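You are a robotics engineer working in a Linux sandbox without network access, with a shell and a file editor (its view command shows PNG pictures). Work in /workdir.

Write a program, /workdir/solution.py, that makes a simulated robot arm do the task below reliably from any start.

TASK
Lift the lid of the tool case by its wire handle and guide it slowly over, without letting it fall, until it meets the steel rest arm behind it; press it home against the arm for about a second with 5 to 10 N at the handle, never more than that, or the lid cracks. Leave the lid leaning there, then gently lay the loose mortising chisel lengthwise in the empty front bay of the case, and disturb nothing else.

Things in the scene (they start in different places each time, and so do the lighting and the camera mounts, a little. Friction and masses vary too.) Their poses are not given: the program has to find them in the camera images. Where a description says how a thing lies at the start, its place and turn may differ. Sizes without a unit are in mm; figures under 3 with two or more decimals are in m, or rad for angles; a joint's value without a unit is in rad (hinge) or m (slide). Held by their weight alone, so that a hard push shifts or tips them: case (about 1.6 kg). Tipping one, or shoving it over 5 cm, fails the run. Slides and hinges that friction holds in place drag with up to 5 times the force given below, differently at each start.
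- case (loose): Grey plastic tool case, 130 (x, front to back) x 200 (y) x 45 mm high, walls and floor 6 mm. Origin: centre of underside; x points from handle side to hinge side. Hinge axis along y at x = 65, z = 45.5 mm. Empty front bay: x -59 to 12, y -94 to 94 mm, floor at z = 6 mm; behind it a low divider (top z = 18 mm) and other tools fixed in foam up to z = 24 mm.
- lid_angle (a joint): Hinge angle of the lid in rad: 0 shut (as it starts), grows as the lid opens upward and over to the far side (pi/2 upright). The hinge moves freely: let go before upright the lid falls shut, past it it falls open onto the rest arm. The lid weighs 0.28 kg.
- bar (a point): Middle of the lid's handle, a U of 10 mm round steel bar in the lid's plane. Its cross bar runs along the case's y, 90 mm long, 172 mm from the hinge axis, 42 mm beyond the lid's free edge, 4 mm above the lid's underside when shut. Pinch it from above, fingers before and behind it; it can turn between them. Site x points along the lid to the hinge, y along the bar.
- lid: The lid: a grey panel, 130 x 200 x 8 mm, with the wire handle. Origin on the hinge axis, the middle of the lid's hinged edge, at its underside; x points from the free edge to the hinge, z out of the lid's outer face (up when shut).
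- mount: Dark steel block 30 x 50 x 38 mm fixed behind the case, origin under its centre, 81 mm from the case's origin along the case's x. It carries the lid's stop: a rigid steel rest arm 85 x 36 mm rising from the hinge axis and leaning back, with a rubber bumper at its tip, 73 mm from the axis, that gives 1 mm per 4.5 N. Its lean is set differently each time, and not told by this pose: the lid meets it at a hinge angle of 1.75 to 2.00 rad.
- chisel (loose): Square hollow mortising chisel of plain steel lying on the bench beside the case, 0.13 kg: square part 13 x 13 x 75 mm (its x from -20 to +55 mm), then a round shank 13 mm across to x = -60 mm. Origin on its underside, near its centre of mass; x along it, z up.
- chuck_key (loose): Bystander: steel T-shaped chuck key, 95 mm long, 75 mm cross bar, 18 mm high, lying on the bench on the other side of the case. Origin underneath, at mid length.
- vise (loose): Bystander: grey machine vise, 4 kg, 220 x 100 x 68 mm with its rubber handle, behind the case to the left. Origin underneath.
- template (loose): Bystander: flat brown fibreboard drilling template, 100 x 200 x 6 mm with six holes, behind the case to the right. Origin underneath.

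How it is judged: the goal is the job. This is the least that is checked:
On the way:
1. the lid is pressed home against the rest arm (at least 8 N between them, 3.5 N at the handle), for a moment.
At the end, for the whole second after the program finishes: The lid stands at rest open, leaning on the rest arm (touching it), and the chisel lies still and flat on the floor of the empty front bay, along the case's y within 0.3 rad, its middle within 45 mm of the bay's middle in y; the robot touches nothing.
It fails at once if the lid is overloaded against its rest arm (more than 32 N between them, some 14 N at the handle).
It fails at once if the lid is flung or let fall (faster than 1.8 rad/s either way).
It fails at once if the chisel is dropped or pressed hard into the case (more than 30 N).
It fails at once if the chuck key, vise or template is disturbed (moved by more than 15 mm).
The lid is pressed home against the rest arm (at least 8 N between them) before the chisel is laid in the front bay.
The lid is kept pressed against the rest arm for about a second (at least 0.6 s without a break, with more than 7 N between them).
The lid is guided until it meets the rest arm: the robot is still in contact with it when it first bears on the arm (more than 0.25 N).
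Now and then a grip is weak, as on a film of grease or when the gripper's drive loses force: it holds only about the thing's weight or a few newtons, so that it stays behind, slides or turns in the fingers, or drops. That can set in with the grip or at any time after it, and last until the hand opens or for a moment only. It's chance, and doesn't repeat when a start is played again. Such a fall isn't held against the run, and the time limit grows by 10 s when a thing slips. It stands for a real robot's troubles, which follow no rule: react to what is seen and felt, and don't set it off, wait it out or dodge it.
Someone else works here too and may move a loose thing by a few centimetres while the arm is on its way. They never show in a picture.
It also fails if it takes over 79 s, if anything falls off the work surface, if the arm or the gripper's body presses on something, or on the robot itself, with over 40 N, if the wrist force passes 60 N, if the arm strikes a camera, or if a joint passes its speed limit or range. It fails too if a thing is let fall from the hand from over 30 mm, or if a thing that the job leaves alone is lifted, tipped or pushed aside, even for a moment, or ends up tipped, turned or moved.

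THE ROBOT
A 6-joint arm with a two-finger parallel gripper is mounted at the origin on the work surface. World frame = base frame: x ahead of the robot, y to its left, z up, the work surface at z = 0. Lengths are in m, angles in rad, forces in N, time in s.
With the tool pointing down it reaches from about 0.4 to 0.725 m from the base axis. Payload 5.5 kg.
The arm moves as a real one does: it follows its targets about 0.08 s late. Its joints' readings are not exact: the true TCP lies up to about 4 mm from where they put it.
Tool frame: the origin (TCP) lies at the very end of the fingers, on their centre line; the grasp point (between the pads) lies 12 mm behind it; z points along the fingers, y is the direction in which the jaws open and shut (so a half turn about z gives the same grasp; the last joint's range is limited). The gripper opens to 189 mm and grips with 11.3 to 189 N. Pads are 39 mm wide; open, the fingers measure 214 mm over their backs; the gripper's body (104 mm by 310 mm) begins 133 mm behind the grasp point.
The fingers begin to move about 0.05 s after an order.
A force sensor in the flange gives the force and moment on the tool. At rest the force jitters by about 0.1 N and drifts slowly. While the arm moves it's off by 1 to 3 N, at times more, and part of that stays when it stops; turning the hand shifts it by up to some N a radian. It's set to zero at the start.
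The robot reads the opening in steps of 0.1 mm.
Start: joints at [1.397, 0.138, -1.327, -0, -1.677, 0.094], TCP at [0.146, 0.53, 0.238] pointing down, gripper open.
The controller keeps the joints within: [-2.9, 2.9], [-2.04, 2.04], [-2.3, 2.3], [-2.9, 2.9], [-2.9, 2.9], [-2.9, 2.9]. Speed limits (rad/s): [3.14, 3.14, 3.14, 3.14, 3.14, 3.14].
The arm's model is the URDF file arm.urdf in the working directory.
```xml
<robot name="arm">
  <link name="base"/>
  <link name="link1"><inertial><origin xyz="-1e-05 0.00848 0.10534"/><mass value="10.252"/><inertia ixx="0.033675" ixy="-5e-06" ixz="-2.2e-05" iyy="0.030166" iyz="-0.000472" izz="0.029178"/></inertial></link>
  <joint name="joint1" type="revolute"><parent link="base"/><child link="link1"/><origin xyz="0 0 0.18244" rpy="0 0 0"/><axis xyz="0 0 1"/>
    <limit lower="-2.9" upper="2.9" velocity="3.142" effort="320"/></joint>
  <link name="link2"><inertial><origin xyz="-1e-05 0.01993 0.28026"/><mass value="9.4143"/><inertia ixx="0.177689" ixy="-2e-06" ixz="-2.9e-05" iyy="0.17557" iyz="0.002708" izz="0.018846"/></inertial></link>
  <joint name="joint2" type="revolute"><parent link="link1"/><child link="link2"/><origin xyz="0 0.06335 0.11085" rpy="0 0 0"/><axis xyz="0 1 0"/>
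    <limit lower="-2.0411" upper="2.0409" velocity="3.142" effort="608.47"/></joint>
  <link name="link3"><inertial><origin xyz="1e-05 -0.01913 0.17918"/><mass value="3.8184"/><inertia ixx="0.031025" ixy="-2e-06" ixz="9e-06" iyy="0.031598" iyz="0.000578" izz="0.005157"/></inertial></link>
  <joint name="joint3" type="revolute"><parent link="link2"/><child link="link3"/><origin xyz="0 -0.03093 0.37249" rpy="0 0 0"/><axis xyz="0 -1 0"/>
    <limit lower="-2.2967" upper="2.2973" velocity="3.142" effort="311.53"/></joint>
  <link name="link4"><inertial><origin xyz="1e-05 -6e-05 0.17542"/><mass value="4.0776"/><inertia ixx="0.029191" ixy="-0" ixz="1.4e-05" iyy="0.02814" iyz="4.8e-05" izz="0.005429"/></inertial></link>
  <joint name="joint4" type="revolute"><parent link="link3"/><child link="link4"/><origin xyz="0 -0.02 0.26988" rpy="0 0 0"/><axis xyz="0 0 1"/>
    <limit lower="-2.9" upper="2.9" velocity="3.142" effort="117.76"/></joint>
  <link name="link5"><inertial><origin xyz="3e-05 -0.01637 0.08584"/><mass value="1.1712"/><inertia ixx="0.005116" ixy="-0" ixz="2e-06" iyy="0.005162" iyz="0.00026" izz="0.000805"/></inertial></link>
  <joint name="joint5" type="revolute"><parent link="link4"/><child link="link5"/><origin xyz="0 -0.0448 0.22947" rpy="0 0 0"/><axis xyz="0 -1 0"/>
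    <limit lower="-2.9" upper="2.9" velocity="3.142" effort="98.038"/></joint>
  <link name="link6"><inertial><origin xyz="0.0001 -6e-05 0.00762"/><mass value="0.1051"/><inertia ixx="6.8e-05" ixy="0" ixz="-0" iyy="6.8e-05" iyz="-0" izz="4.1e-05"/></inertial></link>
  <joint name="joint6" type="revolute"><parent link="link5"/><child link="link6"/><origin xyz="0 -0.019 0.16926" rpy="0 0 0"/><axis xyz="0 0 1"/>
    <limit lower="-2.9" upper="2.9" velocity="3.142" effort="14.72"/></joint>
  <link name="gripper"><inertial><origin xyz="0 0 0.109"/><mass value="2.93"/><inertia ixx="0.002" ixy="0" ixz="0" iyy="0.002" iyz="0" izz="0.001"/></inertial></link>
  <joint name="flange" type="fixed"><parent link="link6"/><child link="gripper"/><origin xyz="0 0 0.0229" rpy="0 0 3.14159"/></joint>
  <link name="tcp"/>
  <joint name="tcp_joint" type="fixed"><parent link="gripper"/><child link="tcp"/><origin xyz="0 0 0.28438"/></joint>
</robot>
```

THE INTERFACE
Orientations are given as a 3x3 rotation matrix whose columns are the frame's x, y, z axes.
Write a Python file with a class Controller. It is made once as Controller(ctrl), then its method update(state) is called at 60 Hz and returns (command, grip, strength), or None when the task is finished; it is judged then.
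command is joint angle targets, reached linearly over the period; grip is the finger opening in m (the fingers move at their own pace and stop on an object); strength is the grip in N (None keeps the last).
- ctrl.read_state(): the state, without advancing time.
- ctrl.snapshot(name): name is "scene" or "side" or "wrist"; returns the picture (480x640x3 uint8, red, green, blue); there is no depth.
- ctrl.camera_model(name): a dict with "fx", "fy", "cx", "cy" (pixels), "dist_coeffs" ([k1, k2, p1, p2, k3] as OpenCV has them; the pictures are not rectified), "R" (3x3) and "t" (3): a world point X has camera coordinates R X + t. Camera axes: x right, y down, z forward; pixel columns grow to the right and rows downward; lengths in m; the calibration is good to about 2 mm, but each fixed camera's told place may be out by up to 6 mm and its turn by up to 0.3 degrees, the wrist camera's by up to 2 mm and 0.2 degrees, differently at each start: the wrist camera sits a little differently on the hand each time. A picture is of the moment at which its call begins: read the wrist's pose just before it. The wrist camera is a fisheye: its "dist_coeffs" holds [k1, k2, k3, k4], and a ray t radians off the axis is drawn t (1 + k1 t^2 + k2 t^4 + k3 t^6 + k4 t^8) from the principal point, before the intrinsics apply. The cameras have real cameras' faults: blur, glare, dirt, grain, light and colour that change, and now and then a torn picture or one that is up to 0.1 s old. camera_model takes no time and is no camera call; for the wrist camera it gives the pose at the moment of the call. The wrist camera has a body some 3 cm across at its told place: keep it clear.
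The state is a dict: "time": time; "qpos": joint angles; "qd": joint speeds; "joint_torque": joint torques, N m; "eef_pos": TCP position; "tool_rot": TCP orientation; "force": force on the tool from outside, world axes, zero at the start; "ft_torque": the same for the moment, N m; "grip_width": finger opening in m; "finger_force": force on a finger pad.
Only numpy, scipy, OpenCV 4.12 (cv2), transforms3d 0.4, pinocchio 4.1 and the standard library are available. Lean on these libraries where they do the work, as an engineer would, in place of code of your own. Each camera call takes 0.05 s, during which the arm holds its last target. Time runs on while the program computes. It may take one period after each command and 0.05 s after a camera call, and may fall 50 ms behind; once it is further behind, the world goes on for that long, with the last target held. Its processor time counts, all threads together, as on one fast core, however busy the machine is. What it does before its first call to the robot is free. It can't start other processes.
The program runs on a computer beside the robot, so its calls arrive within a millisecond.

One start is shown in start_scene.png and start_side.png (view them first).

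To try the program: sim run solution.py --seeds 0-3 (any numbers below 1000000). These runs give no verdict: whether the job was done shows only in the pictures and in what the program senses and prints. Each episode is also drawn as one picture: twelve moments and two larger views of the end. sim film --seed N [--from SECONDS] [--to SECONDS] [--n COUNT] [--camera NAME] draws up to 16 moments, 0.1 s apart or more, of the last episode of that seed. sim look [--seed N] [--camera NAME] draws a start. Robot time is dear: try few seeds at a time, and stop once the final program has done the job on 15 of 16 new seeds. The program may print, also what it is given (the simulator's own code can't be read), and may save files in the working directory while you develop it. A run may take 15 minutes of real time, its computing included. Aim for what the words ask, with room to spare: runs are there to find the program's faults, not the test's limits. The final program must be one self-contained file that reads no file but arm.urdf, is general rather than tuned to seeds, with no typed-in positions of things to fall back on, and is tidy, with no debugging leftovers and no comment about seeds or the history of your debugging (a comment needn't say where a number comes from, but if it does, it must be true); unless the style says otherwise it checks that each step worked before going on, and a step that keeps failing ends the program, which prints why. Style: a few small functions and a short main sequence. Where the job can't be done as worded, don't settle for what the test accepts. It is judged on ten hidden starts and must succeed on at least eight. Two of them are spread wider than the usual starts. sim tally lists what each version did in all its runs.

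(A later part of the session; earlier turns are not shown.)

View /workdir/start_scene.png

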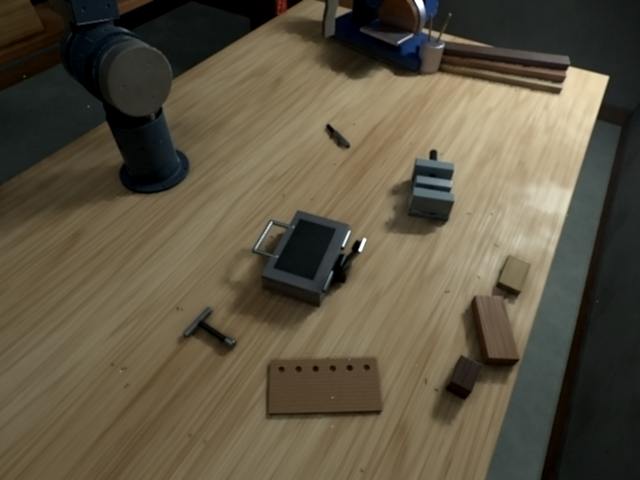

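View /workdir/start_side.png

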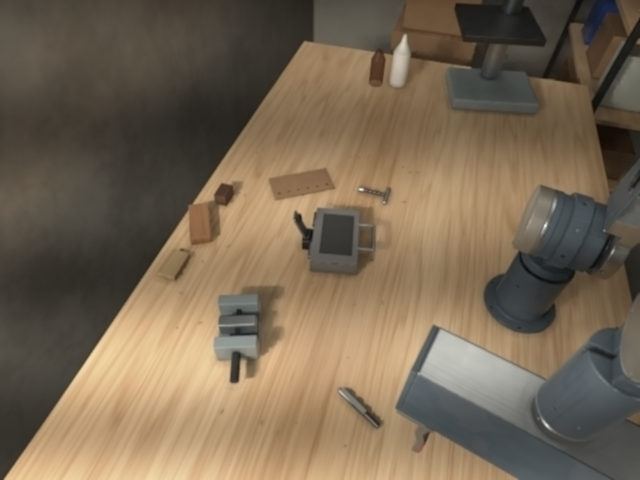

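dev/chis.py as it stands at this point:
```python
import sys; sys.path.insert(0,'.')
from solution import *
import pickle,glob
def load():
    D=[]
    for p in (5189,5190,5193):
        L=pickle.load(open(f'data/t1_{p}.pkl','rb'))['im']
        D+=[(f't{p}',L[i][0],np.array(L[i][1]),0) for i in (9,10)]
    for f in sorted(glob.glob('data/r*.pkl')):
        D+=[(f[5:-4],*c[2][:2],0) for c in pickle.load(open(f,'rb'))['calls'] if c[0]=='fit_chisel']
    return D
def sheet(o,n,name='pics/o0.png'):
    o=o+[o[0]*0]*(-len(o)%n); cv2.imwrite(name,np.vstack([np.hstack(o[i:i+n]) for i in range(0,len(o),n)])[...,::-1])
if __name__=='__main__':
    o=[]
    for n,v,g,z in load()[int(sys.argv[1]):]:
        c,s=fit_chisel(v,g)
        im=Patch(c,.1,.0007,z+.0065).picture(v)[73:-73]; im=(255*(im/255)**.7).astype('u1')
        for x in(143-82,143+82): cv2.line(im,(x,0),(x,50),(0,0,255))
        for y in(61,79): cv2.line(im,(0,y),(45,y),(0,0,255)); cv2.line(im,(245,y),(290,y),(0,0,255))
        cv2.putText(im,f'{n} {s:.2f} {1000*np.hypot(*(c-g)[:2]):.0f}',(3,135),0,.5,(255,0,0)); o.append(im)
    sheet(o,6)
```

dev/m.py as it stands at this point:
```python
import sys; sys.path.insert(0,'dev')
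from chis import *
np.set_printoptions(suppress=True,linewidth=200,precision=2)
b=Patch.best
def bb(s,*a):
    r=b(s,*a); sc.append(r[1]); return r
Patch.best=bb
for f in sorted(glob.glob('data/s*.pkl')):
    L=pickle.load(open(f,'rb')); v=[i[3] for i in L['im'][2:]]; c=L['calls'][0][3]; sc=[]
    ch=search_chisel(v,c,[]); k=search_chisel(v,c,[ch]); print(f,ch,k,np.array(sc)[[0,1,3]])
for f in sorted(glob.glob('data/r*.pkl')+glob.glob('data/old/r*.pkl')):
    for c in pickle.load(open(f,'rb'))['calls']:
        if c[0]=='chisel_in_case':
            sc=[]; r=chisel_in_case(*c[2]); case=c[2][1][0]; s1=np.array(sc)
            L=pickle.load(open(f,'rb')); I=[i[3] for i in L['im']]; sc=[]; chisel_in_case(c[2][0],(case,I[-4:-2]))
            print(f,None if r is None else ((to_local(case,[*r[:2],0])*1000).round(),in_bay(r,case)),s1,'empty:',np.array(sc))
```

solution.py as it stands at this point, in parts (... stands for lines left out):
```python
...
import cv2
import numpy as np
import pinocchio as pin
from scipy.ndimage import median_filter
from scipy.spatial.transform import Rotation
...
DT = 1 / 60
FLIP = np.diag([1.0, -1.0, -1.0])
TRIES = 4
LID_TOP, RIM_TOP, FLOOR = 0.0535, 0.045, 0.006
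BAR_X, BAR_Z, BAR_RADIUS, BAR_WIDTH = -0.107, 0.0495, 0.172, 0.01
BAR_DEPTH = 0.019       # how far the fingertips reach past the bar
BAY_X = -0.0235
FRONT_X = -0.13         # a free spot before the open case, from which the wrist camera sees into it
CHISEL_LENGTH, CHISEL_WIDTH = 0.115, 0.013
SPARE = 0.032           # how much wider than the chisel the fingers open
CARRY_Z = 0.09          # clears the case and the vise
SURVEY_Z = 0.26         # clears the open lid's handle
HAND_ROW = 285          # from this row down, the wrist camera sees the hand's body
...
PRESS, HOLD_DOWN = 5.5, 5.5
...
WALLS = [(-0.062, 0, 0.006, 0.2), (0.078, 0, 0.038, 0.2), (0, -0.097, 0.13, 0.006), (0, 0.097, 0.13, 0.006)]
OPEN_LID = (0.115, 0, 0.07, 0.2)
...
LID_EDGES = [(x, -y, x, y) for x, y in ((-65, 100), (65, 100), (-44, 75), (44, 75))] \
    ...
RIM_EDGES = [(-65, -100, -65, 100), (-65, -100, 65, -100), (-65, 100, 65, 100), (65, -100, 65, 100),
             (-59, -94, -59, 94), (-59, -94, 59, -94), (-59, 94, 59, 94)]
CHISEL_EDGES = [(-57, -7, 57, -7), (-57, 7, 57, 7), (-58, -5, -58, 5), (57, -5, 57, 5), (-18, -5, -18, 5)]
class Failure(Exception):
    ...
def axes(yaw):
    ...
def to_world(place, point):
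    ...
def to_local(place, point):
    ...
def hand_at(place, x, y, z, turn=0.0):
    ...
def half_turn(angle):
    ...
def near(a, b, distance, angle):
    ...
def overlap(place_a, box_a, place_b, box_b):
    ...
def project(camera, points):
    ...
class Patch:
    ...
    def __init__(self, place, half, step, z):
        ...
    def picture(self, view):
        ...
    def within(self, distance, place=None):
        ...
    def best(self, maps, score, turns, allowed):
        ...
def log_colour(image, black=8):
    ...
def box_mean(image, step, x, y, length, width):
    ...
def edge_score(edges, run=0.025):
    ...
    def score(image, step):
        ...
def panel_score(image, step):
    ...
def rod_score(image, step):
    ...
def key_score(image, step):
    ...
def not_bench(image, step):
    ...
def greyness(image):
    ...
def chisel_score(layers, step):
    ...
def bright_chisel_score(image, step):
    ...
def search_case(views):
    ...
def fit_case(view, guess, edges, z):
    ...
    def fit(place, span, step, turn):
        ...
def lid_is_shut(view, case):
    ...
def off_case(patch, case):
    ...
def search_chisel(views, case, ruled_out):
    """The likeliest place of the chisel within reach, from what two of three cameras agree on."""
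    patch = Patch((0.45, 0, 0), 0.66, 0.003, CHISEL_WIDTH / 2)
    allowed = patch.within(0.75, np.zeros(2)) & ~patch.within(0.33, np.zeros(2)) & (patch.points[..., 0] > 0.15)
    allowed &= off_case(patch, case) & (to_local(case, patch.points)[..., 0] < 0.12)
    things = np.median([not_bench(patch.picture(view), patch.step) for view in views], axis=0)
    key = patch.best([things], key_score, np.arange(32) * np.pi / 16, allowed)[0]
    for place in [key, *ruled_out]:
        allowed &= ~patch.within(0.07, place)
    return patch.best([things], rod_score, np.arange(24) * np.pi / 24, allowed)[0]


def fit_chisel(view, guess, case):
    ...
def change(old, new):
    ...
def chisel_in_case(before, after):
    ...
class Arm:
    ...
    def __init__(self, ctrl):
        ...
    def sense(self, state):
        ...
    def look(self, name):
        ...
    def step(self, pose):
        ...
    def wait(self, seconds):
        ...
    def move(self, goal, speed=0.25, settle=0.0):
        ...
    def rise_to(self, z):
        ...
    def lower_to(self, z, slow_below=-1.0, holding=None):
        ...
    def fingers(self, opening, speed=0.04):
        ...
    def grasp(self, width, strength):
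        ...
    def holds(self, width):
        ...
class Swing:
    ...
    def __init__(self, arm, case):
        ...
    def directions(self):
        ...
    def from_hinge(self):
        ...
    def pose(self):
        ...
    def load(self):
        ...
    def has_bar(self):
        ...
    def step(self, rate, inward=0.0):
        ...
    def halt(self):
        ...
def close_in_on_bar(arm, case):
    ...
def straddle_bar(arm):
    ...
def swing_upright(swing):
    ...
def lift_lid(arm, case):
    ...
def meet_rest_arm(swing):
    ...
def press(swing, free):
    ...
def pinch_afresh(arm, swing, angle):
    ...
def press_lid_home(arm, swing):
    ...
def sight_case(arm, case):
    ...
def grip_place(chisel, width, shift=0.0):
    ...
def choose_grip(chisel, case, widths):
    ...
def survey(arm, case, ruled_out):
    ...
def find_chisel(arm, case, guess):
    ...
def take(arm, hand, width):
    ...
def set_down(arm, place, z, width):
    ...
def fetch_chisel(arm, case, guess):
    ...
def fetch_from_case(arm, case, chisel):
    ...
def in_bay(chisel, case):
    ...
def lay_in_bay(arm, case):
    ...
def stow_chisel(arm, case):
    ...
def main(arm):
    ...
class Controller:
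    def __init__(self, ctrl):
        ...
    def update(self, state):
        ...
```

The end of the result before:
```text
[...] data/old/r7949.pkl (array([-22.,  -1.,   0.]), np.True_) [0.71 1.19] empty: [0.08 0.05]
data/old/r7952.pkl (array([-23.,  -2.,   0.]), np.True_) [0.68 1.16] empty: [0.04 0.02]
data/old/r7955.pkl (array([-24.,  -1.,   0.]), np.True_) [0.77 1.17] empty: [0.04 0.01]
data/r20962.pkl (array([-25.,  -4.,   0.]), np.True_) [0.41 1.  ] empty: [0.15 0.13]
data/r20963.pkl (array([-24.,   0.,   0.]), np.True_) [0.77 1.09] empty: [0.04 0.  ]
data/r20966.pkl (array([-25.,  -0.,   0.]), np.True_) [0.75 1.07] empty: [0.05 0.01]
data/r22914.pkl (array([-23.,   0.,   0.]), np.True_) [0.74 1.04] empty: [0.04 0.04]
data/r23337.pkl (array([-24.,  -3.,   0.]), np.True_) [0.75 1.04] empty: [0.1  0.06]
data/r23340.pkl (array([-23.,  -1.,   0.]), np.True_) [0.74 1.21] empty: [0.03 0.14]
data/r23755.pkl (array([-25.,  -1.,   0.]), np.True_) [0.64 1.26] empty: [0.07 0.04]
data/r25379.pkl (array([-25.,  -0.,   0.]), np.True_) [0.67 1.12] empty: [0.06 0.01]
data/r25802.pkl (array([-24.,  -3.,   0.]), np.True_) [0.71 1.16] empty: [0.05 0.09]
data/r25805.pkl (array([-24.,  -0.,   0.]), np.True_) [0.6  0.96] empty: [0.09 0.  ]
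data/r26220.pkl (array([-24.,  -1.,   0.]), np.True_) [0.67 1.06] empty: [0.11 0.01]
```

```bash
cd /workdir; cat > dev/m2.py <<'E'
import sys; sys.path.insert(0,'dev')
from chis import *
from multiprocessing import Pool
np.set_printoptions(suppress=True,linewidth=200,precision=2)
def ev(f):
    L=pickle.load(open(f,'rb')); v=[i[3] for i in L['im'][2:]]; case=L['calls'][0][3]; ch=search_chisel(v,case,[])
    patch = Patch((0.45, 0, 0), 0.66, 0.003, CHISEL_WIDTH / 2)
    allowed = patch.within(0.75, np.zeros(2)) & ~patch.within(0.33, np.zeros(2)) & (patch.points[..., 0] > 0.15)
    allowed &= off_case(patch, case) & (to_local(case, patch.points)[..., 0] < 0.12)
    P=[patch.picture(w) for w in v]; F=np.array([not_bench(p,.003) for p in P]); m=np.median(F,0)
    key = patch.best([m], key_score, np.arange(32) * np.pi / 16, allowed)[0]; allowed&=~patch.within(.07,key)
    G=[]
    for p in P:
        w=lambda c:(c[...,0]-c[...,2])/(c.sum(2)+6)
        G.append(np.clip(1-w(p.astype('f4'))/np.maximum(w(cv2.medianBlur(p,21).astype('f4')),.03),0,1))
    g=np.median(G,0).astype('f4'); T=np.arange(24)*np.pi/24
    return [[patch.best([x],rod_score,T,allowed&a)[1] for a in (patch.within(.03,ch),~patch.within(.08,ch))] for x in (m,m*m,g,(m*m+g)/2,np.sqrt(m*g))]
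with Pool(4) as p: R=np.array(p.map(ev,sorted(glob.glob('data/s*.pkl'))))
for k in range(R.shape[1]): print(R[:,k].T, np.sort(R[:,k,0]/R[:,k,1])[:4])
E
OMP_NUM_THREADS=1 python3 dev/m2.py
```

```text
[[0.34 0.45 0.31 0.41 0.42 0.44 0.41 0.53 0.47 0.54 0.29 0.44 0.52 0.43 0.48 0.48 0.39 0.51 0.55 0.58]
 [0.22 0.31 0.15 0.19 0.19 0.19 0.23 0.2  0.19 0.17 0.16 0.14 0.16 0.27 0.35 0.17 0.25 0.19 0.14 0.21]] [1.38 1.47 1.54 1.6 ]
[[0.35 0.44 0.34 0.48 0.49 0.54 0.4  0.69 0.53 0.64 0.34 0.49 0.59 0.48 0.55 0.55 0.48 0.53 0.7  0.71]
 [0.26 0.21 0.15 0.17 0.11 0.18 0.17 0.23 0.16 0.19 0.17 0.2  0.25 0.21 0.28 0.17 0.15 0.13 0.17 0.15]] [1.37 2.   2.05 2.07]
[[0.2  0.11 0.22 0.57 0.14 0.23 0.32 0.05 0.07 0.33 0.35 0.56 0.64 0.38 0.28 0.44 0.71 0.58 0.24 0.44]
 [0.47 0.23 0.46 0.34 0.39 0.09 0.09 0.1  0.09 0.53 0.17 0.18 0.26 0.25 0.11 0.09 0.51 0.4  0.51 0.3 ]] [0.37 0.42 0.48 0.48]
[[0.32 0.3  0.34 0.56 0.33 0.33 0.47 0.3  0.25 0.41 0.3  0.54 0.57 0.41 0.47 0.45 0.59 0.56 0.46 0.39]
 [0.28 0.12 0.23 0.18 0.19 0.05 0.07 0.11 0.07 0.24 0.07 0.15 0.15 0.17 0.12 0.09 0.19 0.23 0.21 0.24]] [1.11 1.47 1.63 1.68]
[[0.23 0.2  0.33 0.51 0.21 0.27 0.36 0.08 0.14 0.43 0.37 0.59 0.56 0.46 0.27 0.43 0.65 0.58 0.27 0.47]
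 [0.31 0.22 0.23 0.3  0.27 0.08 0.14 0.15 0.12 0.25 0.14 0.22 0.22 0.22 0.12 0.13 0.2  0.31 0.26 0.29]] [0.53 0.74 0.78 0.93]
```

```bash
cd /workdir; sed -i 's/return patch.best(\[things\], rod_score/return patch.best([things ** 2], rod_score/' solution.py; cat solution.py; awk 'length>120' solution.py
```

```text
"""Open the tool case, press its lid home, and lay the chisel in the front bay.

A place on the bench is (x, y, yaw). A hand pose is (x, y, z, yaw, lean, roll): yaw is the heading
of the tool's x axis, lean a turn about that axis. The steps are generators that yield once a period.
"""
import cv2
import numpy as np
import pinocchio as pin
from scipy.ndimage import median_filter
from scipy.spatial.transform import Rotation

cv2.setNumThreads(1)

DT = 1 / 60
FLIP = np.diag([1.0, -1.0, -1.0])
TRIES = 4

LID_TOP, RIM_TOP, FLOOR = 0.0535, 0.045, 0.006
BAR_X, BAR_Z, BAR_RADIUS, BAR_WIDTH = -0.107, 0.0495, 0.172, 0.01
BAR_DEPTH = 0.019       # how far the fingertips reach past the bar
BAY_X = -0.0235
FRONT_X = -0.13         # a free spot before the open case, from which the wrist camera sees into it
CHISEL_LENGTH, CHISEL_WIDTH = 0.115, 0.013
SPARE = 0.032           # how much wider than the chisel the fingers open
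CARRY_Z = 0.09          # clears the case and the vise
SURVEY_Z = 0.26         # clears the open lid's handle
HAND_ROW = 285          # from this row down, the wrist camera sees the hand's body

# The rest arm is part of the case, and 5 N square to the lid is enough to rock the case backwards.
# Bearing towards the hinge holds it down; the two forces together stay under 10 N.
PRESS, HOLD_DOWN = 5.5, 5.5

# Rectangles (x, y, length, width) in the case's frame that the fingers and the hand's body must miss.
WALLS = [(-0.062, 0, 0.006, 0.2), (0.078, 0, 0.038, 0.2), (0, -0.097, 0.13, 0.006), (0, 0.097, 0.13, 0.006)]
OPEN_LID = (0.115, 0, 0.07, 0.2)

# Edges (x0, y0, x1, y1) in mm: the shut lid and its dark panel, the open case's rim, the chisel.
LID_EDGES = [(x, -y, x, y) for x, y in ((-65, 100), (65, 100), (-44, 75), (44, 75))] \
    + [(-x, y, x, y) for x, y in ((65, -100), (65, 100), (44, -75), (44, 75))]
RIM_EDGES = [(-65, -100, -65, 100), (-65, -100, 65, -100), (-65, 100, 65, 100), (65, -100, 65, 100),
             (-59, -94, -59, 94), (-59, -94, 59, -94), (-59, 94, 59, 94)]
CHISEL_EDGES = [(-57, -7, 57, -7), (-57, 7, 57, 7), (-58, -5, -58, 5), (57, -5, 57, 5), (-18, -5, -18, 5)]


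class Failure(Exception):
    """A step that keeps failing; it ends the program."""


# ---------------------------------------------------------------- geometry

def axes(yaw):
    return Rotation.from_euler("z", yaw).as_matrix()


def to_world(place, point):
    return np.asarray(point) @ axes(place[2]).T + [place[0], place[1], 0]


def to_local(place, point):
    return (np.asarray(point) - [place[0], place[1], 0]) @ axes(place[2])


def hand_at(place, x, y, z, turn=0.0):
    """The pose of a hand that points down at (x, y, z) of a place's frame."""
    return np.array([*to_world(place, [x, y, z]), place[2] + turn, 0, 0])


def half_turn(angle):
    """The angle, give or take half turns, that is nearest to zero."""
    return (angle + np.pi / 2) % np.pi - np.pi / 2


def near(a, b, distance, angle):
    return np.hypot(*(a[:2] - b[:2])) < distance and abs(half_turn(a[2] - b[2])) < angle


def overlap(place_a, box_a, place_b, box_b):
    """Whether two rectangles (x, y, length, width), each in its own place's frame, overlap."""
    rectangles = [(1000 * to_world(place, [x, y, 0])[:2], (1000 * length, 1000 * width), np.degrees(place[2]))
                  for place, (x, y, length, width) in ((place_a, box_a), (place_b, box_b))]
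    return cv2.rotatedRectangleIntersection(*rectangles)[0] != cv2.INTERSECT_NONE


# ---------------------------------------------------------------- vision

def project(camera, points):
    local = points @ camera["R"].T + camera["t"]
    k = camera["dist_coeffs"]
    radius = np.hypot(local[..., 0], local[..., 1]) + 1e-9
    if len(k) == 4:
        ray, terms = np.arctan2(radius, local[..., 2]), [*k[::-1], 1]
    else:
        ray, terms = radius / local[..., 2], [k[4], k[1], k[0], 1]
    scale = ray * np.polyval(terms, ray ** 2) / radius
    pixels = local[..., :2] * scale[..., None] * [camera["fx"], camera["fy"]]
    return (pixels + [camera["cx"], camera["cy"]]).astype(np.float32)


class Patch:
    """A level square of the scene about a place, sampled every `step` metres."""

    def __init__(self, place, half, step, z):
        self.place, self.step, self.middle = place, step, round(half / step)
        self.x, self.y = np.meshgrid(*[np.arange(-self.middle, self.middle + 1) * step] * 2)
        self.points = to_world(place, np.dstack([self.x, self.y, np.full_like(self.x, z)]))

    def picture(self, view):
        camera, image = view
        return cv2.remap(image, project(camera, self.points), None, cv2.INTER_LINEAR,
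                         borderMode=cv2.BORDER_REPLICATE)

    def within(self, distance, place=None):
        centre = self.place if place is None else place
        return np.linalg.norm(self.points[..., :2] - centre[:2], axis=2) <= distance

    def best(self, maps, score, turns, allowed):
        """The allowed place, and its score, at which a shape fits the maps best."""
        found = []
        for turn in turns:
            warp = cv2.getRotationMatrix2D((self.middle, self.middle), np.degrees(turn), 1)
            fit = np.mean([score(cv2.warpAffine(m, warp, self.x.shape, borderMode=cv2.BORDER_REPLICATE),
                                 self.step) for m in maps], axis=0)
            fit = cv2.warpAffine(fit, warp, self.x.shape, flags=cv2.INTER_LINEAR | cv2.WARP_INVERSE_MAP)
            _, top, _, (col, row) = cv2.minMaxLoc(fit, allowed.astype(np.uint8))
            found.append((top, *self.points[row, col, :2], self.place[2] + turn))
        return np.array(max(found)[1:]), max(found)[0]


def log_colour(image, black=8):
    return np.log(image.astype(np.float32) + black)


def box_mean(image, step, x, y, length, width):
    """At each pixel, the image's mean over a box whose centre lies (x, y) from that pixel."""
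    mean = cv2.blur(image, (int(length / step) | 1, int(width / step) | 1))
    shift = np.array([[1, 0, -x / step], [0, 1, -y / step]])
    return cv2.warpAffine(mean, shift, image.shape[1::-1])


def edge_score(edges, run=0.025):
    """A score for the contrast across a set of edges."""
    def score(image, step):
        contrast = []
        for dx, dy in ((1, 0), (0, 1)):
            slope = cv2.Sobel(image, -1, dx, dy, scale=1 / 8)
            slope = cv2.blur(slope, (int(dy * run / step) | 1, int(dx * run / step) | 1))
            slope = np.sqrt(cv2.transform(slope * slope, np.ones((1, 3))))
            contrast.append(slope / (slope + 0.08))
        return np.mean([box_mean(contrast[int(y0 == y1)], step, (x0 + x1) / 2, (y0 + y1) / 2, x1 - x0, y1 - y0)
                        for x0, y0, x1, y1 in np.array(edges) / 1000], axis=0)
    return score


def panel_score(image, step):
    """The correlation with the lid's dark panel in its grey frame."""
    x, y = np.meshgrid(*[np.arange(-round(h / step), round(h / step) + 1) * step for h in (0.058, 0.092)])
    model = np.clip(np.maximum(abs(x) - 0.044, abs(y) - 0.075) / step, -0.5, 0.5).astype(np.float32)
    fit = cv2.matchTemplate(image.mean(axis=2), model, cv2.TM_CCOEFF_NORMED)
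    return np.pad(fit, [(n // 2, n // 2) for n in model.shape])


def rod_score(image, step):
    """High for a chisel-sized rod with clear flanks and ends, and no cross bar as on the chuck key."""
    parts = [box_mean(image, step, x, 0, CHISEL_LENGTH / 5, 0.009) for x in np.arange(-2, 3) * CHISEL_LENGTH / 5]
    rod = (np.mean(parts, axis=0) + np.min(parts, axis=0)) / 2
    flanks = sum(box_mean(image, step, 0, y, CHISEL_LENGTH, 0.012) for y in (-0.02, 0.02)) / 2
    ends = sum(box_mean(image, step, x, 0, 0.012, CHISEL_WIDTH) for x in (-0.065, 0.065)) / 2
    cross = np.minimum(*[box_mean(image, step, 0, y, 0.009, 0.016) for y in (-0.026, 0.026)])
    cross = cv2.dilate(cross, np.ones((1, int(0.13 / step) | 1)))
    return rod - 0.6 * flanks - 0.3 * ends - 0.6 * cross


def key_score(image, step):
    """High for the chuck key's T, with clear bench around it."""
    parts = ((-0.025, 0, 0.04, 0.009), (0.015, 0, 0.04, 0.009), (0.042, 0.025, 0.009, 0.02),
             (0.042, -0.025, 0.009, 0.02))
    around = ((-0.01, 0.028, 0.06, 0.015), (-0.01, -0.028, 0.06, 0.015), (0.068, 0, 0.015, 0.07))
    return (np.min([box_mean(image, step, *box) for box in parts], axis=0)
            - np.mean([box_mean(image, step, *box) for box in around], axis=0))


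def not_bench(image, step):
    """How much each pixel differs from its surroundings, by hue more than by brightness."""
    ratio = log_colour(image) - log_colour(cv2.medianBlur(image, int(0.06 / step) | 1))
    return np.tanh(abs(ratio.mean(axis=2)) + 3 * abs(ratio[..., 2] - ratio[..., 0]))


def greyness(image):
    """Near 1 on steel and near 0 on wood, whether it is lit or in shadow."""
    colour = image.astype(np.float32)
    warmth = (colour[..., 0] - colour[..., 2]) / (colour.sum(axis=2) + 6)
    return np.clip(1 - warmth / max(np.percentile(warmth, 60), 0.03), 0, 1).astype(np.float32)


def chisel_score(layers, step):
    """A grey rod with the chisel's outline; the layers are log colour, then greyness."""
    return rod_score(layers[..., 3], step) + edge_score(CHISEL_EDGES, 0.01)(layers[..., :3], step)


def bright_chisel_score(image, step):
    """The chisel's outline, with its square part brighter than what lies beside it."""
    square, *beside = [box_mean(image.mean(axis=2), step, 0.02, y, 0.07, width)
                       for y, width in ((0, 0.011), (-0.01, 0.004), (0.01, 0.004))]
    return edge_score(CHISEL_EDGES, 0.01)(image, step) + 0.4 * np.tanh(square - np.mean(beside, axis=0))


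def search_case(views):
    """The shut case's place, from the fixed cameras."""
    patch = Patch((0.55, 0, 0), 0.5, 0.005, LID_TOP)
    case, score = patch.best([log_colour(patch.picture(v)) for v in views], panel_score,
                             np.arange(-1.2, 1.21, 0.08), patch.within(0.38))
    if score < 0.45:
        raise Failure("the shut case is not to be seen")
    return case


def fit_case(view, guess, edges, z):
    """The case's place near a guess, from the wrist camera."""
    def fit(place, span, step, turn):
        patch = Patch(place, 0.125 + span, step, z)
        return patch.best([log_colour(patch.picture(view), black)], edge_score(edges),
                          np.arange(-6, 7) * turn, patch.within(span))
    black = 1 + 0.15 * float(Patch(guess, 0.12, 0.005, z).picture(view).mean())
    starts = guess, fit(guess, 0.06, 0.0015, 0.04)[0]
    return max((fit(start, 0.006, 0.001, 0.008) for start in starts), key=lambda found: found[1])[0]


def lid_is_shut(view, case):
    patch = Patch(case, 0.13, 0.003, LID_TOP)
    return patch.best([log_colour(patch.picture(view))], panel_score, [0], patch.within(0.012))[1] > 0.65


def off_case(patch, case):
    local = to_local(case, patch.points)
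    return (local[..., 0] < -0.07) | (abs(local[..., 1]) > 0.105)


def search_chisel(views, case, ruled_out):
    """The likeliest place of the chisel within reach, from what two of three cameras agree on."""
    patch = Patch((0.45, 0, 0), 0.66, 0.003, CHISEL_WIDTH / 2)
    allowed = patch.within(0.75, np.zeros(2)) & ~patch.within(0.33, np.zeros(2)) & (patch.points[..., 0] > 0.15)
    allowed &= off_case(patch, case) & (to_local(case, patch.points)[..., 0] < 0.12)
    things = np.median([not_bench(patch.picture(view), patch.step) for view in views], axis=0)
    key = patch.best([things], key_score, np.arange(32) * np.pi / 16, allowed)[0]
    for place in [key, *ruled_out]:
        allowed &= ~patch.within(0.07, place)
    return patch.best([things ** 2], rod_score, np.arange(24) * np.pi / 24, allowed)[0]


def fit_chisel(view, guess, case):
    """The chisel's place on the bench near a guess, or None, from the wrist camera."""
    for span, step, turns in ((0.06, 0.002, np.arange(-32, 32) * np.pi / 32),
                              (0.006, 0.001, np.arange(-6, 7) * 0.015)):
        patch = Patch(guess, 0.08 + span, step, CHISEL_WIDTH - 0.003)
        image = patch.picture(view)
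        guess, score = patch.best([np.dstack([log_colour(image), greyness(image)])], chisel_score,
                                  turns, patch.within(span) & off_case(patch, case))
    return guess if score > 0.65 else None


def change(old, new):
    """Where two log pictures differ, allowing for a small shift and for uneven changes of light."""
    new = new - cv2.resize(median_filter((new - old)[::3, ::3], 11), new.shape[::-1])
    window = np.ones((3, 3))
    beyond = np.maximum(new - cv2.dilate(old, window), cv2.erode(old, window) - new)
    return np.tanh(5 * np.maximum(beyond, 0))


def chisel_in_case(before, after):
    """The chisel's place, or None, from what differs between two (case, views) sightings."""
    patches = [Patch(case, 0.15, 0.002, FLOOR + CHISEL_WIDTH) for case, _ in (before, after)]
    inside = (abs(patches[1].x) < 0.055) & (abs(patches[1].y) < 0.06)
    for pair in zip(before[1], after[1]):
        pictures = [log_colour(patch.picture(view), 3).mean(axis=2) for patch, view in zip(patches, pair)]
        place, score = patches[1].best([change(*pictures)], rod_score, np.arange(48) * np.pi / 48, inside)
        if score > 0.25:
            # The change includes the chisel's shadow; the wrist camera's view of the steel places it better.
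            patch = Patch(place, 0.1, 0.001, FLOOR + CHISEL_WIDTH)
            turns = np.add.outer([0, np.pi], np.arange(-4, 5) * 0.04).ravel()
            return patch.best([log_colour(patch.picture(after[1][0]))], bright_chisel_score, turns,
                              patch.within(0.022))[0]
    return None


# ---------------------------------------------------------------- arm

class Arm:
    """The commanded hand pose and grip, and the motions that change them."""

    def __init__(self, ctrl):
        self.model = pin.buildModelFromUrdf("arm.urdf")
        self.data, self.tcp = self.model.createData(), self.model.getFrameId("tcp")
        self.ctrl, self.state = ctrl, ctrl.read_state()
        self.joints, self.grip, self.strength = self.state["qpos"], self.state["grip_width"], 15.0
        angles = Rotation.from_matrix(self.state["tool_rot"] @ FLIP).as_euler("ZXY")
        self.pose = np.array([*self.state["eef_pos"], *angles])
        self.force = np.zeros(3)

    def sense(self, state):
        self.state = state
        self.force = self.force + 0.4 * (state["force"] - self.force)

    def look(self, name):
        camera, image = self.ctrl.camera_model(name), self.ctrl.snapshot(name)
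        return camera, image[:HAND_ROW] if name == "wrist" else image

    def step(self, pose):
        """Command a pose, close to the last one, for one period."""
        self.pose = np.array(pose)
        goal = pin.SE3(Rotation.from_euler("ZXY", self.pose[3:]).as_matrix() @ FLIP, self.pose[:3])
        joints = self.joints
        for _ in range(3):
            jacobian = pin.computeFrameJacobian(self.model, self.data, joints, self.tcp)
            pin.framesForwardKinematics(self.model, self.data, joints)
< truncated lines 315-346 >
...[*self.pose[:2], touch, *self.pose[3:]])
                return touch
            room = max(self.pose[2] - max(z, slow_below), 0)
            speed = min(speed + 0.2 * DT, 0.04, 0.007 + 4 * room)
            yield from self.step(self.pose - [0, 0, speed * DT, 0, 0, 0])
        return None

    def fingers(self, opening, speed=0.04):
        """Move the fingers gently."""
        start = self.state["grip_width"]
        for self.grip in np.linspace(start, opening, int(abs(opening - start) / speed / DT) + 2):
            yield

    def grasp(self, width, strength):
        """Close on a thing. Returns whether something of that width is held."""
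        self.strength = strength
        yield from self.fingers(width - 0.006)
        self.grip = max(width - 0.02, 0)
        yield from self.wait(0.25)
        return self.holds(width)

    def holds(self, width):
        return abs(self.state["grip_width"] - width) < 0.005


# ---------------------------------------------------------------- lid

class Swing:
    """Carries the pinched bar along its arc, and gives way where the true arc differs."""

    def __init__(self, arm, case):
        self.arm, self.axes, self.yaw = arm, axes(case[2]), arm.pose[3]
        self.angle = self.rate = 0.0
        self.hinge = arm.pose[:3] - self.from_hinge()
        self.height, self.zero = self.hinge[2], arm.force
        # The hand leans outwards, as far as it must to reach the end of the arc.
        self.lean = np.clip((np.hypot(*case[:2]) + 0.15 - 0.69) / 0.4, 0, 0.4)

    def directions(self):
        """Away from the hinge, the way the lid opens, and along the bar."""
        c, s = np.cos(self.angle), np.sin(self.angle)
        return np.array([[-c, 0, s], [s, 0, c], [0, 1, 0]]) @ self.axes.T

    def from_hinge(self):
        return np.array([BAR_RADIUS, 0.004, 0]) @ self.directions()

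    def pose(self):
        lean = self.lean * (1 - np.cos(np.pi * min(self.angle / 1.55, 1))) / 2
        return np.array([*(self.hinge + self.from_hinge()), self.yaw, -lean, 0])

    def load(self):
        """The hand's force on the bar: towards the hinge, the way the lid opens, and along the bar."""
        return self.directions() @ (self.arm.force - self.zero) * [1, -1, 1]

    def has_bar(self):
        return self.arm.state["grip_width"] > BAR_WIDTH / 2

    def step(self, rate, inward=0.0):
        """One period at a rate of opening, while bearing towards the hinge with a force."""
        excess = self.load() * [1, 0, 1] - [inward, 0, 0]
        excess -= np.clip(excess, [-0.3, 0, -1.5], [0.3, 0, 1.5])
        self.hinge = self.hinge + 0.0008 * DT * np.clip(excess, -5, 12) @ self.directions()
        self.hinge[2] = max(self.hinge[2], self.height - 0.011)     # the bar may slide up a weak grip
        self.rate += np.clip(rate - self.rate, -0.8 * DT, 0.4 * DT)
        self.angle += self.rate * DT
        yield from self.arm.step(self.pose())

    def halt(self):
        while abs(self.rate) > 1e-3:
            yield from self.step(0.0)


def close_in_on_bar(arm, case):
    """Bring the open fingers just over the bar, following the case if it has been moved."""
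    for _ in range(TRIES):
        yield from arm.move(hand_at(case, BAR_X, -0.07, 0.13, np.pi / 2), settle=0.3)
        case = fit_case(arm.look("wrist"), case, LID_EDGES, LID_TOP)
        yield from arm.move(hand_at(case, BAR_X, 0, 0.075, np.pi / 2), settle=0.3)
        check = fit_case(arm.look("wrist"), case, LID_EDGES, LID_TOP)
        if near(case, check, 0.005, 0.05):
            return case
    raise Failure("the pictures do not agree on the case's place")


def straddle_bar(arm):
    """Lower the fingers before and behind the bar. Returns whether they got there freely."""
    if (yield from arm.lower_to(BAR_Z - BAR_DEPTH - 0.005)) is not None:
        return False
    # Ending on the way up takes up the joints' friction, which would otherwise drag the case.
    yield from arm.rise_to(BAR_Z - BAR_DEPTH)
    yield from arm.wait(0.4)
    return True


def swing_upright(swing):
    """Swing the lid almost upright. Returns whether the bar is still held."""
    while swing.angle < 1.5:
        if not swing.has_bar():
            yield from swing.halt()
            return False
        yield from swing.step(0.38, HOLD_DOWN * np.clip((swing.angle - 1.2) / 0.3, 0, 1))
    return True


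def lift_lid(arm, case):
    """Pinch the handle and raise the lid. Returns the case's place and the swing under way."""
    for _ in range(TRIES):
        arm.grip = 0.036
        case = yield from close_in_on_bar(arm, case)
        if (yield from straddle_bar(arm)):
            swing = Swing(arm, case)
            if (yield from arm.grasp(BAR_WIDTH, 12)) and (yield from swing_upright(swing)):
                return case, swing
        print("the handle was missed or slipped out")
        yield from arm.fingers(0.036)
        yield from arm.rise_to(max(arm.pose[2] + 0.03, 0.13))
    raise Failure("the lid's handle could not be held")


def meet_rest_arm(swing):
    """Creep on until the lid bears on the rest arm. Returns the force that moving it freely took."""
    history = []
    while swing.angle < 2.15 and swing.has_bar():
        history.append(swing.load()[1])
        free = np.median(history[-90:-30] or history)
        if swing.angle > 1.68 and (history[-1] - free > 2 or swing.arm.state["grip_width"] > 0.013):
            return free
        yield from swing.step(0.075, HOLD_DOWN)
    raise Failure("the rest arm was not felt")


def press(swing, free):
    """Press the lid against the rest arm for a good second. Returns the mean force of that second."""
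    met, forces = swing.angle, []
    while len(forces) < 1.15 / DT:
        force, travel = swing.load()[1] - free, swing.angle - met
        rate = np.clip(0.02 * (PRESS - force), 0, 0.075) if travel < 0.05 else 0.0
        if forces or rate < 0.008:
            forces.append(force)
        # More travel than the bumper's give means that the case is rocking.
        yield from swing.step(rate, HOLD_DOWN + np.clip(100 * (travel - 0.033), 0, 1))
    return np.mean(forces[-round(1 / DT):])


def pinch_afresh(arm, swing, angle):
    """Take a new grip of the lid, which leans on the rest arm at an angle, and bear on it lightly."""
    yield from arm.fingers(0.055)
    swing.hinge = swing.hinge + swing.directions()[0] * (swing.height + 0.003 - swing.hinge[2])
    for swing.angle in (angle - 0.06, angle):
        yield from arm.move(swing.pose(), settle=0.3)
    swing.zero, swing.rate = arm.force, 0.0
    if not (yield from arm.grasp(BAR_WIDTH, 12)):
        raise Failure("the open lid's handle could not be pinched")
    while swing.load()[1] < 2.5 and swing.angle < angle + 0.1:
        yield from swing.step(0.025, HOLD_DOWN)


def press_lid_home(arm, swing):
    """Guide the lid to the rest arm, press it home, and leave it leaning there."""
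    free = yield from meet_rest_arm(swing)
    resting = swing.angle - 0.02
    force = yield from press(swing, free)
    if force < 5:
        print(f"the press reached only {force:.1f} N")
        yield from pinch_afresh(arm, swing, resting)
        force = yield from press(swing, 0.0)
    print(f"the lid met the rest arm at {resting:.2f} rad and was pressed with {force:.1f} N")
    yield from arm.fingers(0.065)
    yield from arm.rise_to(SURVEY_Z)
    if force < 4:
        raise Failure("the lid could not be pressed home")


# ---------------------------------------------------------------- chisel

def sight_case(arm, case):
    """Go before the open case and look into it. Returns its place and two views of it."""
    yield from arm.move(hand_at(case, FRONT_X, 0, CARRY_Z), settle=0.3)
    views = [arm.look("wrist"), arm.look("scene")]
    rim = fit_case(views[0], case, RIM_EDGES, RIM_TOP)
    if not near(rim, case, 0.008, 0.05):    # the rim's fit can be out by a wall's thickness
        case = rim
    if lid_is_shut(views[1], case):
        raise Failure("the lid has fallen shut")
    return case, views


def grip_place(chisel, width, shift=0.0):
    """The hand's place for closing over the chisel's length or width, shifted along the pads."""
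    bearing = np.arctan2(chisel[1], chisel[0])
    yaw = bearing + half_turn(chisel[2] + (np.pi / 2 if width == CHISEL_LENGTH else 0) - bearing)
    return np.array([*to_world([*chisel[:2], yaw], [shift, 0, 0])[:2], yaw])


def choose_grip(chisel, case, widths):
    """The first grip, as (place, width), that leaves room for the fingers and the hand's body."""
    for width in widths:
        fingers = [(0, side * (width + SPARE + 0.018) / 2, 0.045, 0.024) for side in (-1, 1)]
        for shift in (0, 0.006, -0.006, 0.012, -0.012):
            hand = grip_place(chisel, width, shift)
            if not (overlap(hand, (0, 0, 0.124, 0.33), case, OPEN_LID)
                    or any(overlap(hand, finger, case, wall) for finger in fingers for wall in WALLS)):
                return hand, width
    raise Failure("there is no room to take hold of the chisel")


def survey(arm, case, ruled_out):
    """Look over the whole bench, from high enough for the wrist camera to join in."""
    arm.grip = 0.01
    yield from arm.move(hand_at(case, -0.17, 0, SURVEY_Z), settle=0.3)
    views = [arm.look(name) for name in ("wrist", "scene", "side")]
    return search_chisel(views, case, ruled_out)


def find_chisel(arm, case, guess):
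    """Hover over the chisel and return its place; search the bench if it is not at the guess."""
    ruled_out = []
    for _ in range(TRIES):
        if guess is None:
            guess = yield from survey(arm, case, ruled_out)
            ruled_out.append(guess)
        arm.grip = CHISEL_LENGTH + SPARE
        yield from arm.move(hand_at(grip_place(guess, CHISEL_LENGTH), 0, 0, CARRY_Z + 0.01), settle=0.3)
        guess = fit_chisel(arm.look("wrist"), guess, case)
        if guess is not None:
            return guess
    raise Failure("the chisel is not to be found")


def take(arm, hand, width):
    """Feel for what the chisel lies on, and close just above it."""
    yield from arm.move(hand_at(hand, 0, 0, arm.pose[2]), settle=0.2)
    touch = yield from arm.lower_to(-0.008, slow_below=0.006)
    if touch is not None:
        # The joints stick on a very small rise, so the hand comes down to the gripping height.
        yield from arm.rise_to(touch + 0.01)
        yield from arm.move(hand_at(hand, 0, 0, touch + 0.0015), settle=0.1)
        if not (yield from arm.grasp(width, 25)):
            yield from arm.fingers(width + SPARE)


def set_down(arm, place, z, width):
    """Lower the held chisel on to a surface and let go. Returns whether it was laid there."""
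    yield from arm.move(hand_at(place, 0, 0, 0.07), settle=0.25)
    highest = z + 0.005 + CHISEL_WIDTH      # a chisel that has slid in the fingers touches early
    touch = yield from arm.lower_to(z - 0.008, slow_below=highest, holding=width)
    laid = touch is not None and touch < highest and arm.holds(width)
    if laid:
        yield from arm.fingers(width + 0.016)
    yield from arm.rise_to(CARRY_Z)
    return laid


def fetch_chisel(arm, case, guess):
    """Lift the chisel by its ends. If they are hemmed in, first move it clear by its sides."""
    widths = [CHISEL_LENGTH, CHISEL_WIDTH]
    for _ in range(TRIES):
        guess = yield from find_chisel(arm, case, guess)
        hand, width = choose_grip(guess, case, widths)
        arm.grip = width + SPARE
        yield from arm.move(hand_at(hand, 0, 0, CARRY_Z), settle=0.2)
        if (yield from arm.lower_to(0.035)) is None:
            yield from arm.wait(0.25)
            check = fit_chisel(arm.look("wrist"), guess, case)
            if check is not None and near(guess, check, 0.018, 0.25):
                yield from take(arm, hand, width)
        else:
            widths.reverse()
        yield from arm.rise_to(CARRY_Z)
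        if not arm.holds(width):
            print("the chisel was missed or slipped out")
        elif width == CHISEL_LENGTH:
            return
        else:
            guess, widths = hand_at(case, FRONT_X, 0, 0, np.pi / 2)[[0, 1, 3]], [CHISEL_LENGTH, CHISEL_WIDTH]
            yield from set_down(arm, guess, 0, width)
    raise Failure("the chisel could not be picked up")


def fetch_from_case(arm, case, chisel):
    hand, width = choose_grip(chisel, case, [CHISEL_LENGTH])
    yield from arm.move(hand_at(hand, 0, 0, CARRY_Z))
    yield from take(arm, hand, width)
    yield from arm.rise_to(CARRY_Z)


def in_bay(chisel, case):
    x, y, _ = to_local(case, [*chisel[:2], 0])
    return abs(x - BAY_X) < 0.034 and abs(y) < 0.06 and abs(half_turn(chisel[2] - case[2] - np.pi / 2)) < 0.27


def lay_in_bay(arm, case):
    """Lay the chisel, if it is still held, in the front bay. Returns whether the floor was felt."""
    for _ in range(TRIES):
        case, _ = yield from sight_case(arm, case)
        if not arm.holds(CHISEL_LENGTH):
            return False
        if (yield from set_down(arm, [*to_world(case, [BAY_X, 0, 0])[:2], case[2]], FLOOR, CHISEL_LENGTH)):
            return True
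    raise Failure("the chisel does not reach the bay's floor")


def stow_chisel(arm, case):
    """Bring the chisel into the front bay, and again from wherever it may fall."""
    guess = yield from survey(arm, case, [])
    arm.grip = CHISEL_LENGTH + SPARE
    empty = yield from sight_case(arm, case)
    case, seen = empty[0], None
    for _ in range(TRIES):
        if seen is None:
            yield from fetch_chisel(arm, case, guess)
        else:
            yield from fetch_from_case(arm, case, seen)
        laid = yield from lay_in_bay(arm, case)
        arm.grip = CHISEL_LENGTH + SPARE
        case, views = yield from sight_case(arm, case)
        guess, seen = None, chisel_in_case(empty, (case, views))
        if seen is None and laid:
            return print("the chisel was felt to reach the bay's floor, but the pictures do not show it")
        if seen is not None and in_bay(seen, case):
            return print("the chisel lies in the front bay")
        print("the chisel was lost on the way" if seen is None else "the chisel lies badly in the case")
    raise Failure("the chisel could not be laid in the bay")


# ---------------------------------------------------------------- the job

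def main(arm):
    case = search_case([arm.look("scene"), arm.look("side")])
    case, swing = yield from lift_lid(arm, case)
    yield from press_lid_home(arm, swing)
    yield from stow_chisel(arm, case)


class Controller:
    def __init__(self, ctrl):
        self.arm = Arm(ctrl)
        self.job = main(self.arm)

    def update(self, state):
        self.arm.sense(state)
        try:
            next(self.job)
        except StopIteration:
            return None
        except Failure as failure:
            print(f"giving up: {failure}")
            return None
        return self.arm.joints, self.arm.grip, self.arm.strength
```

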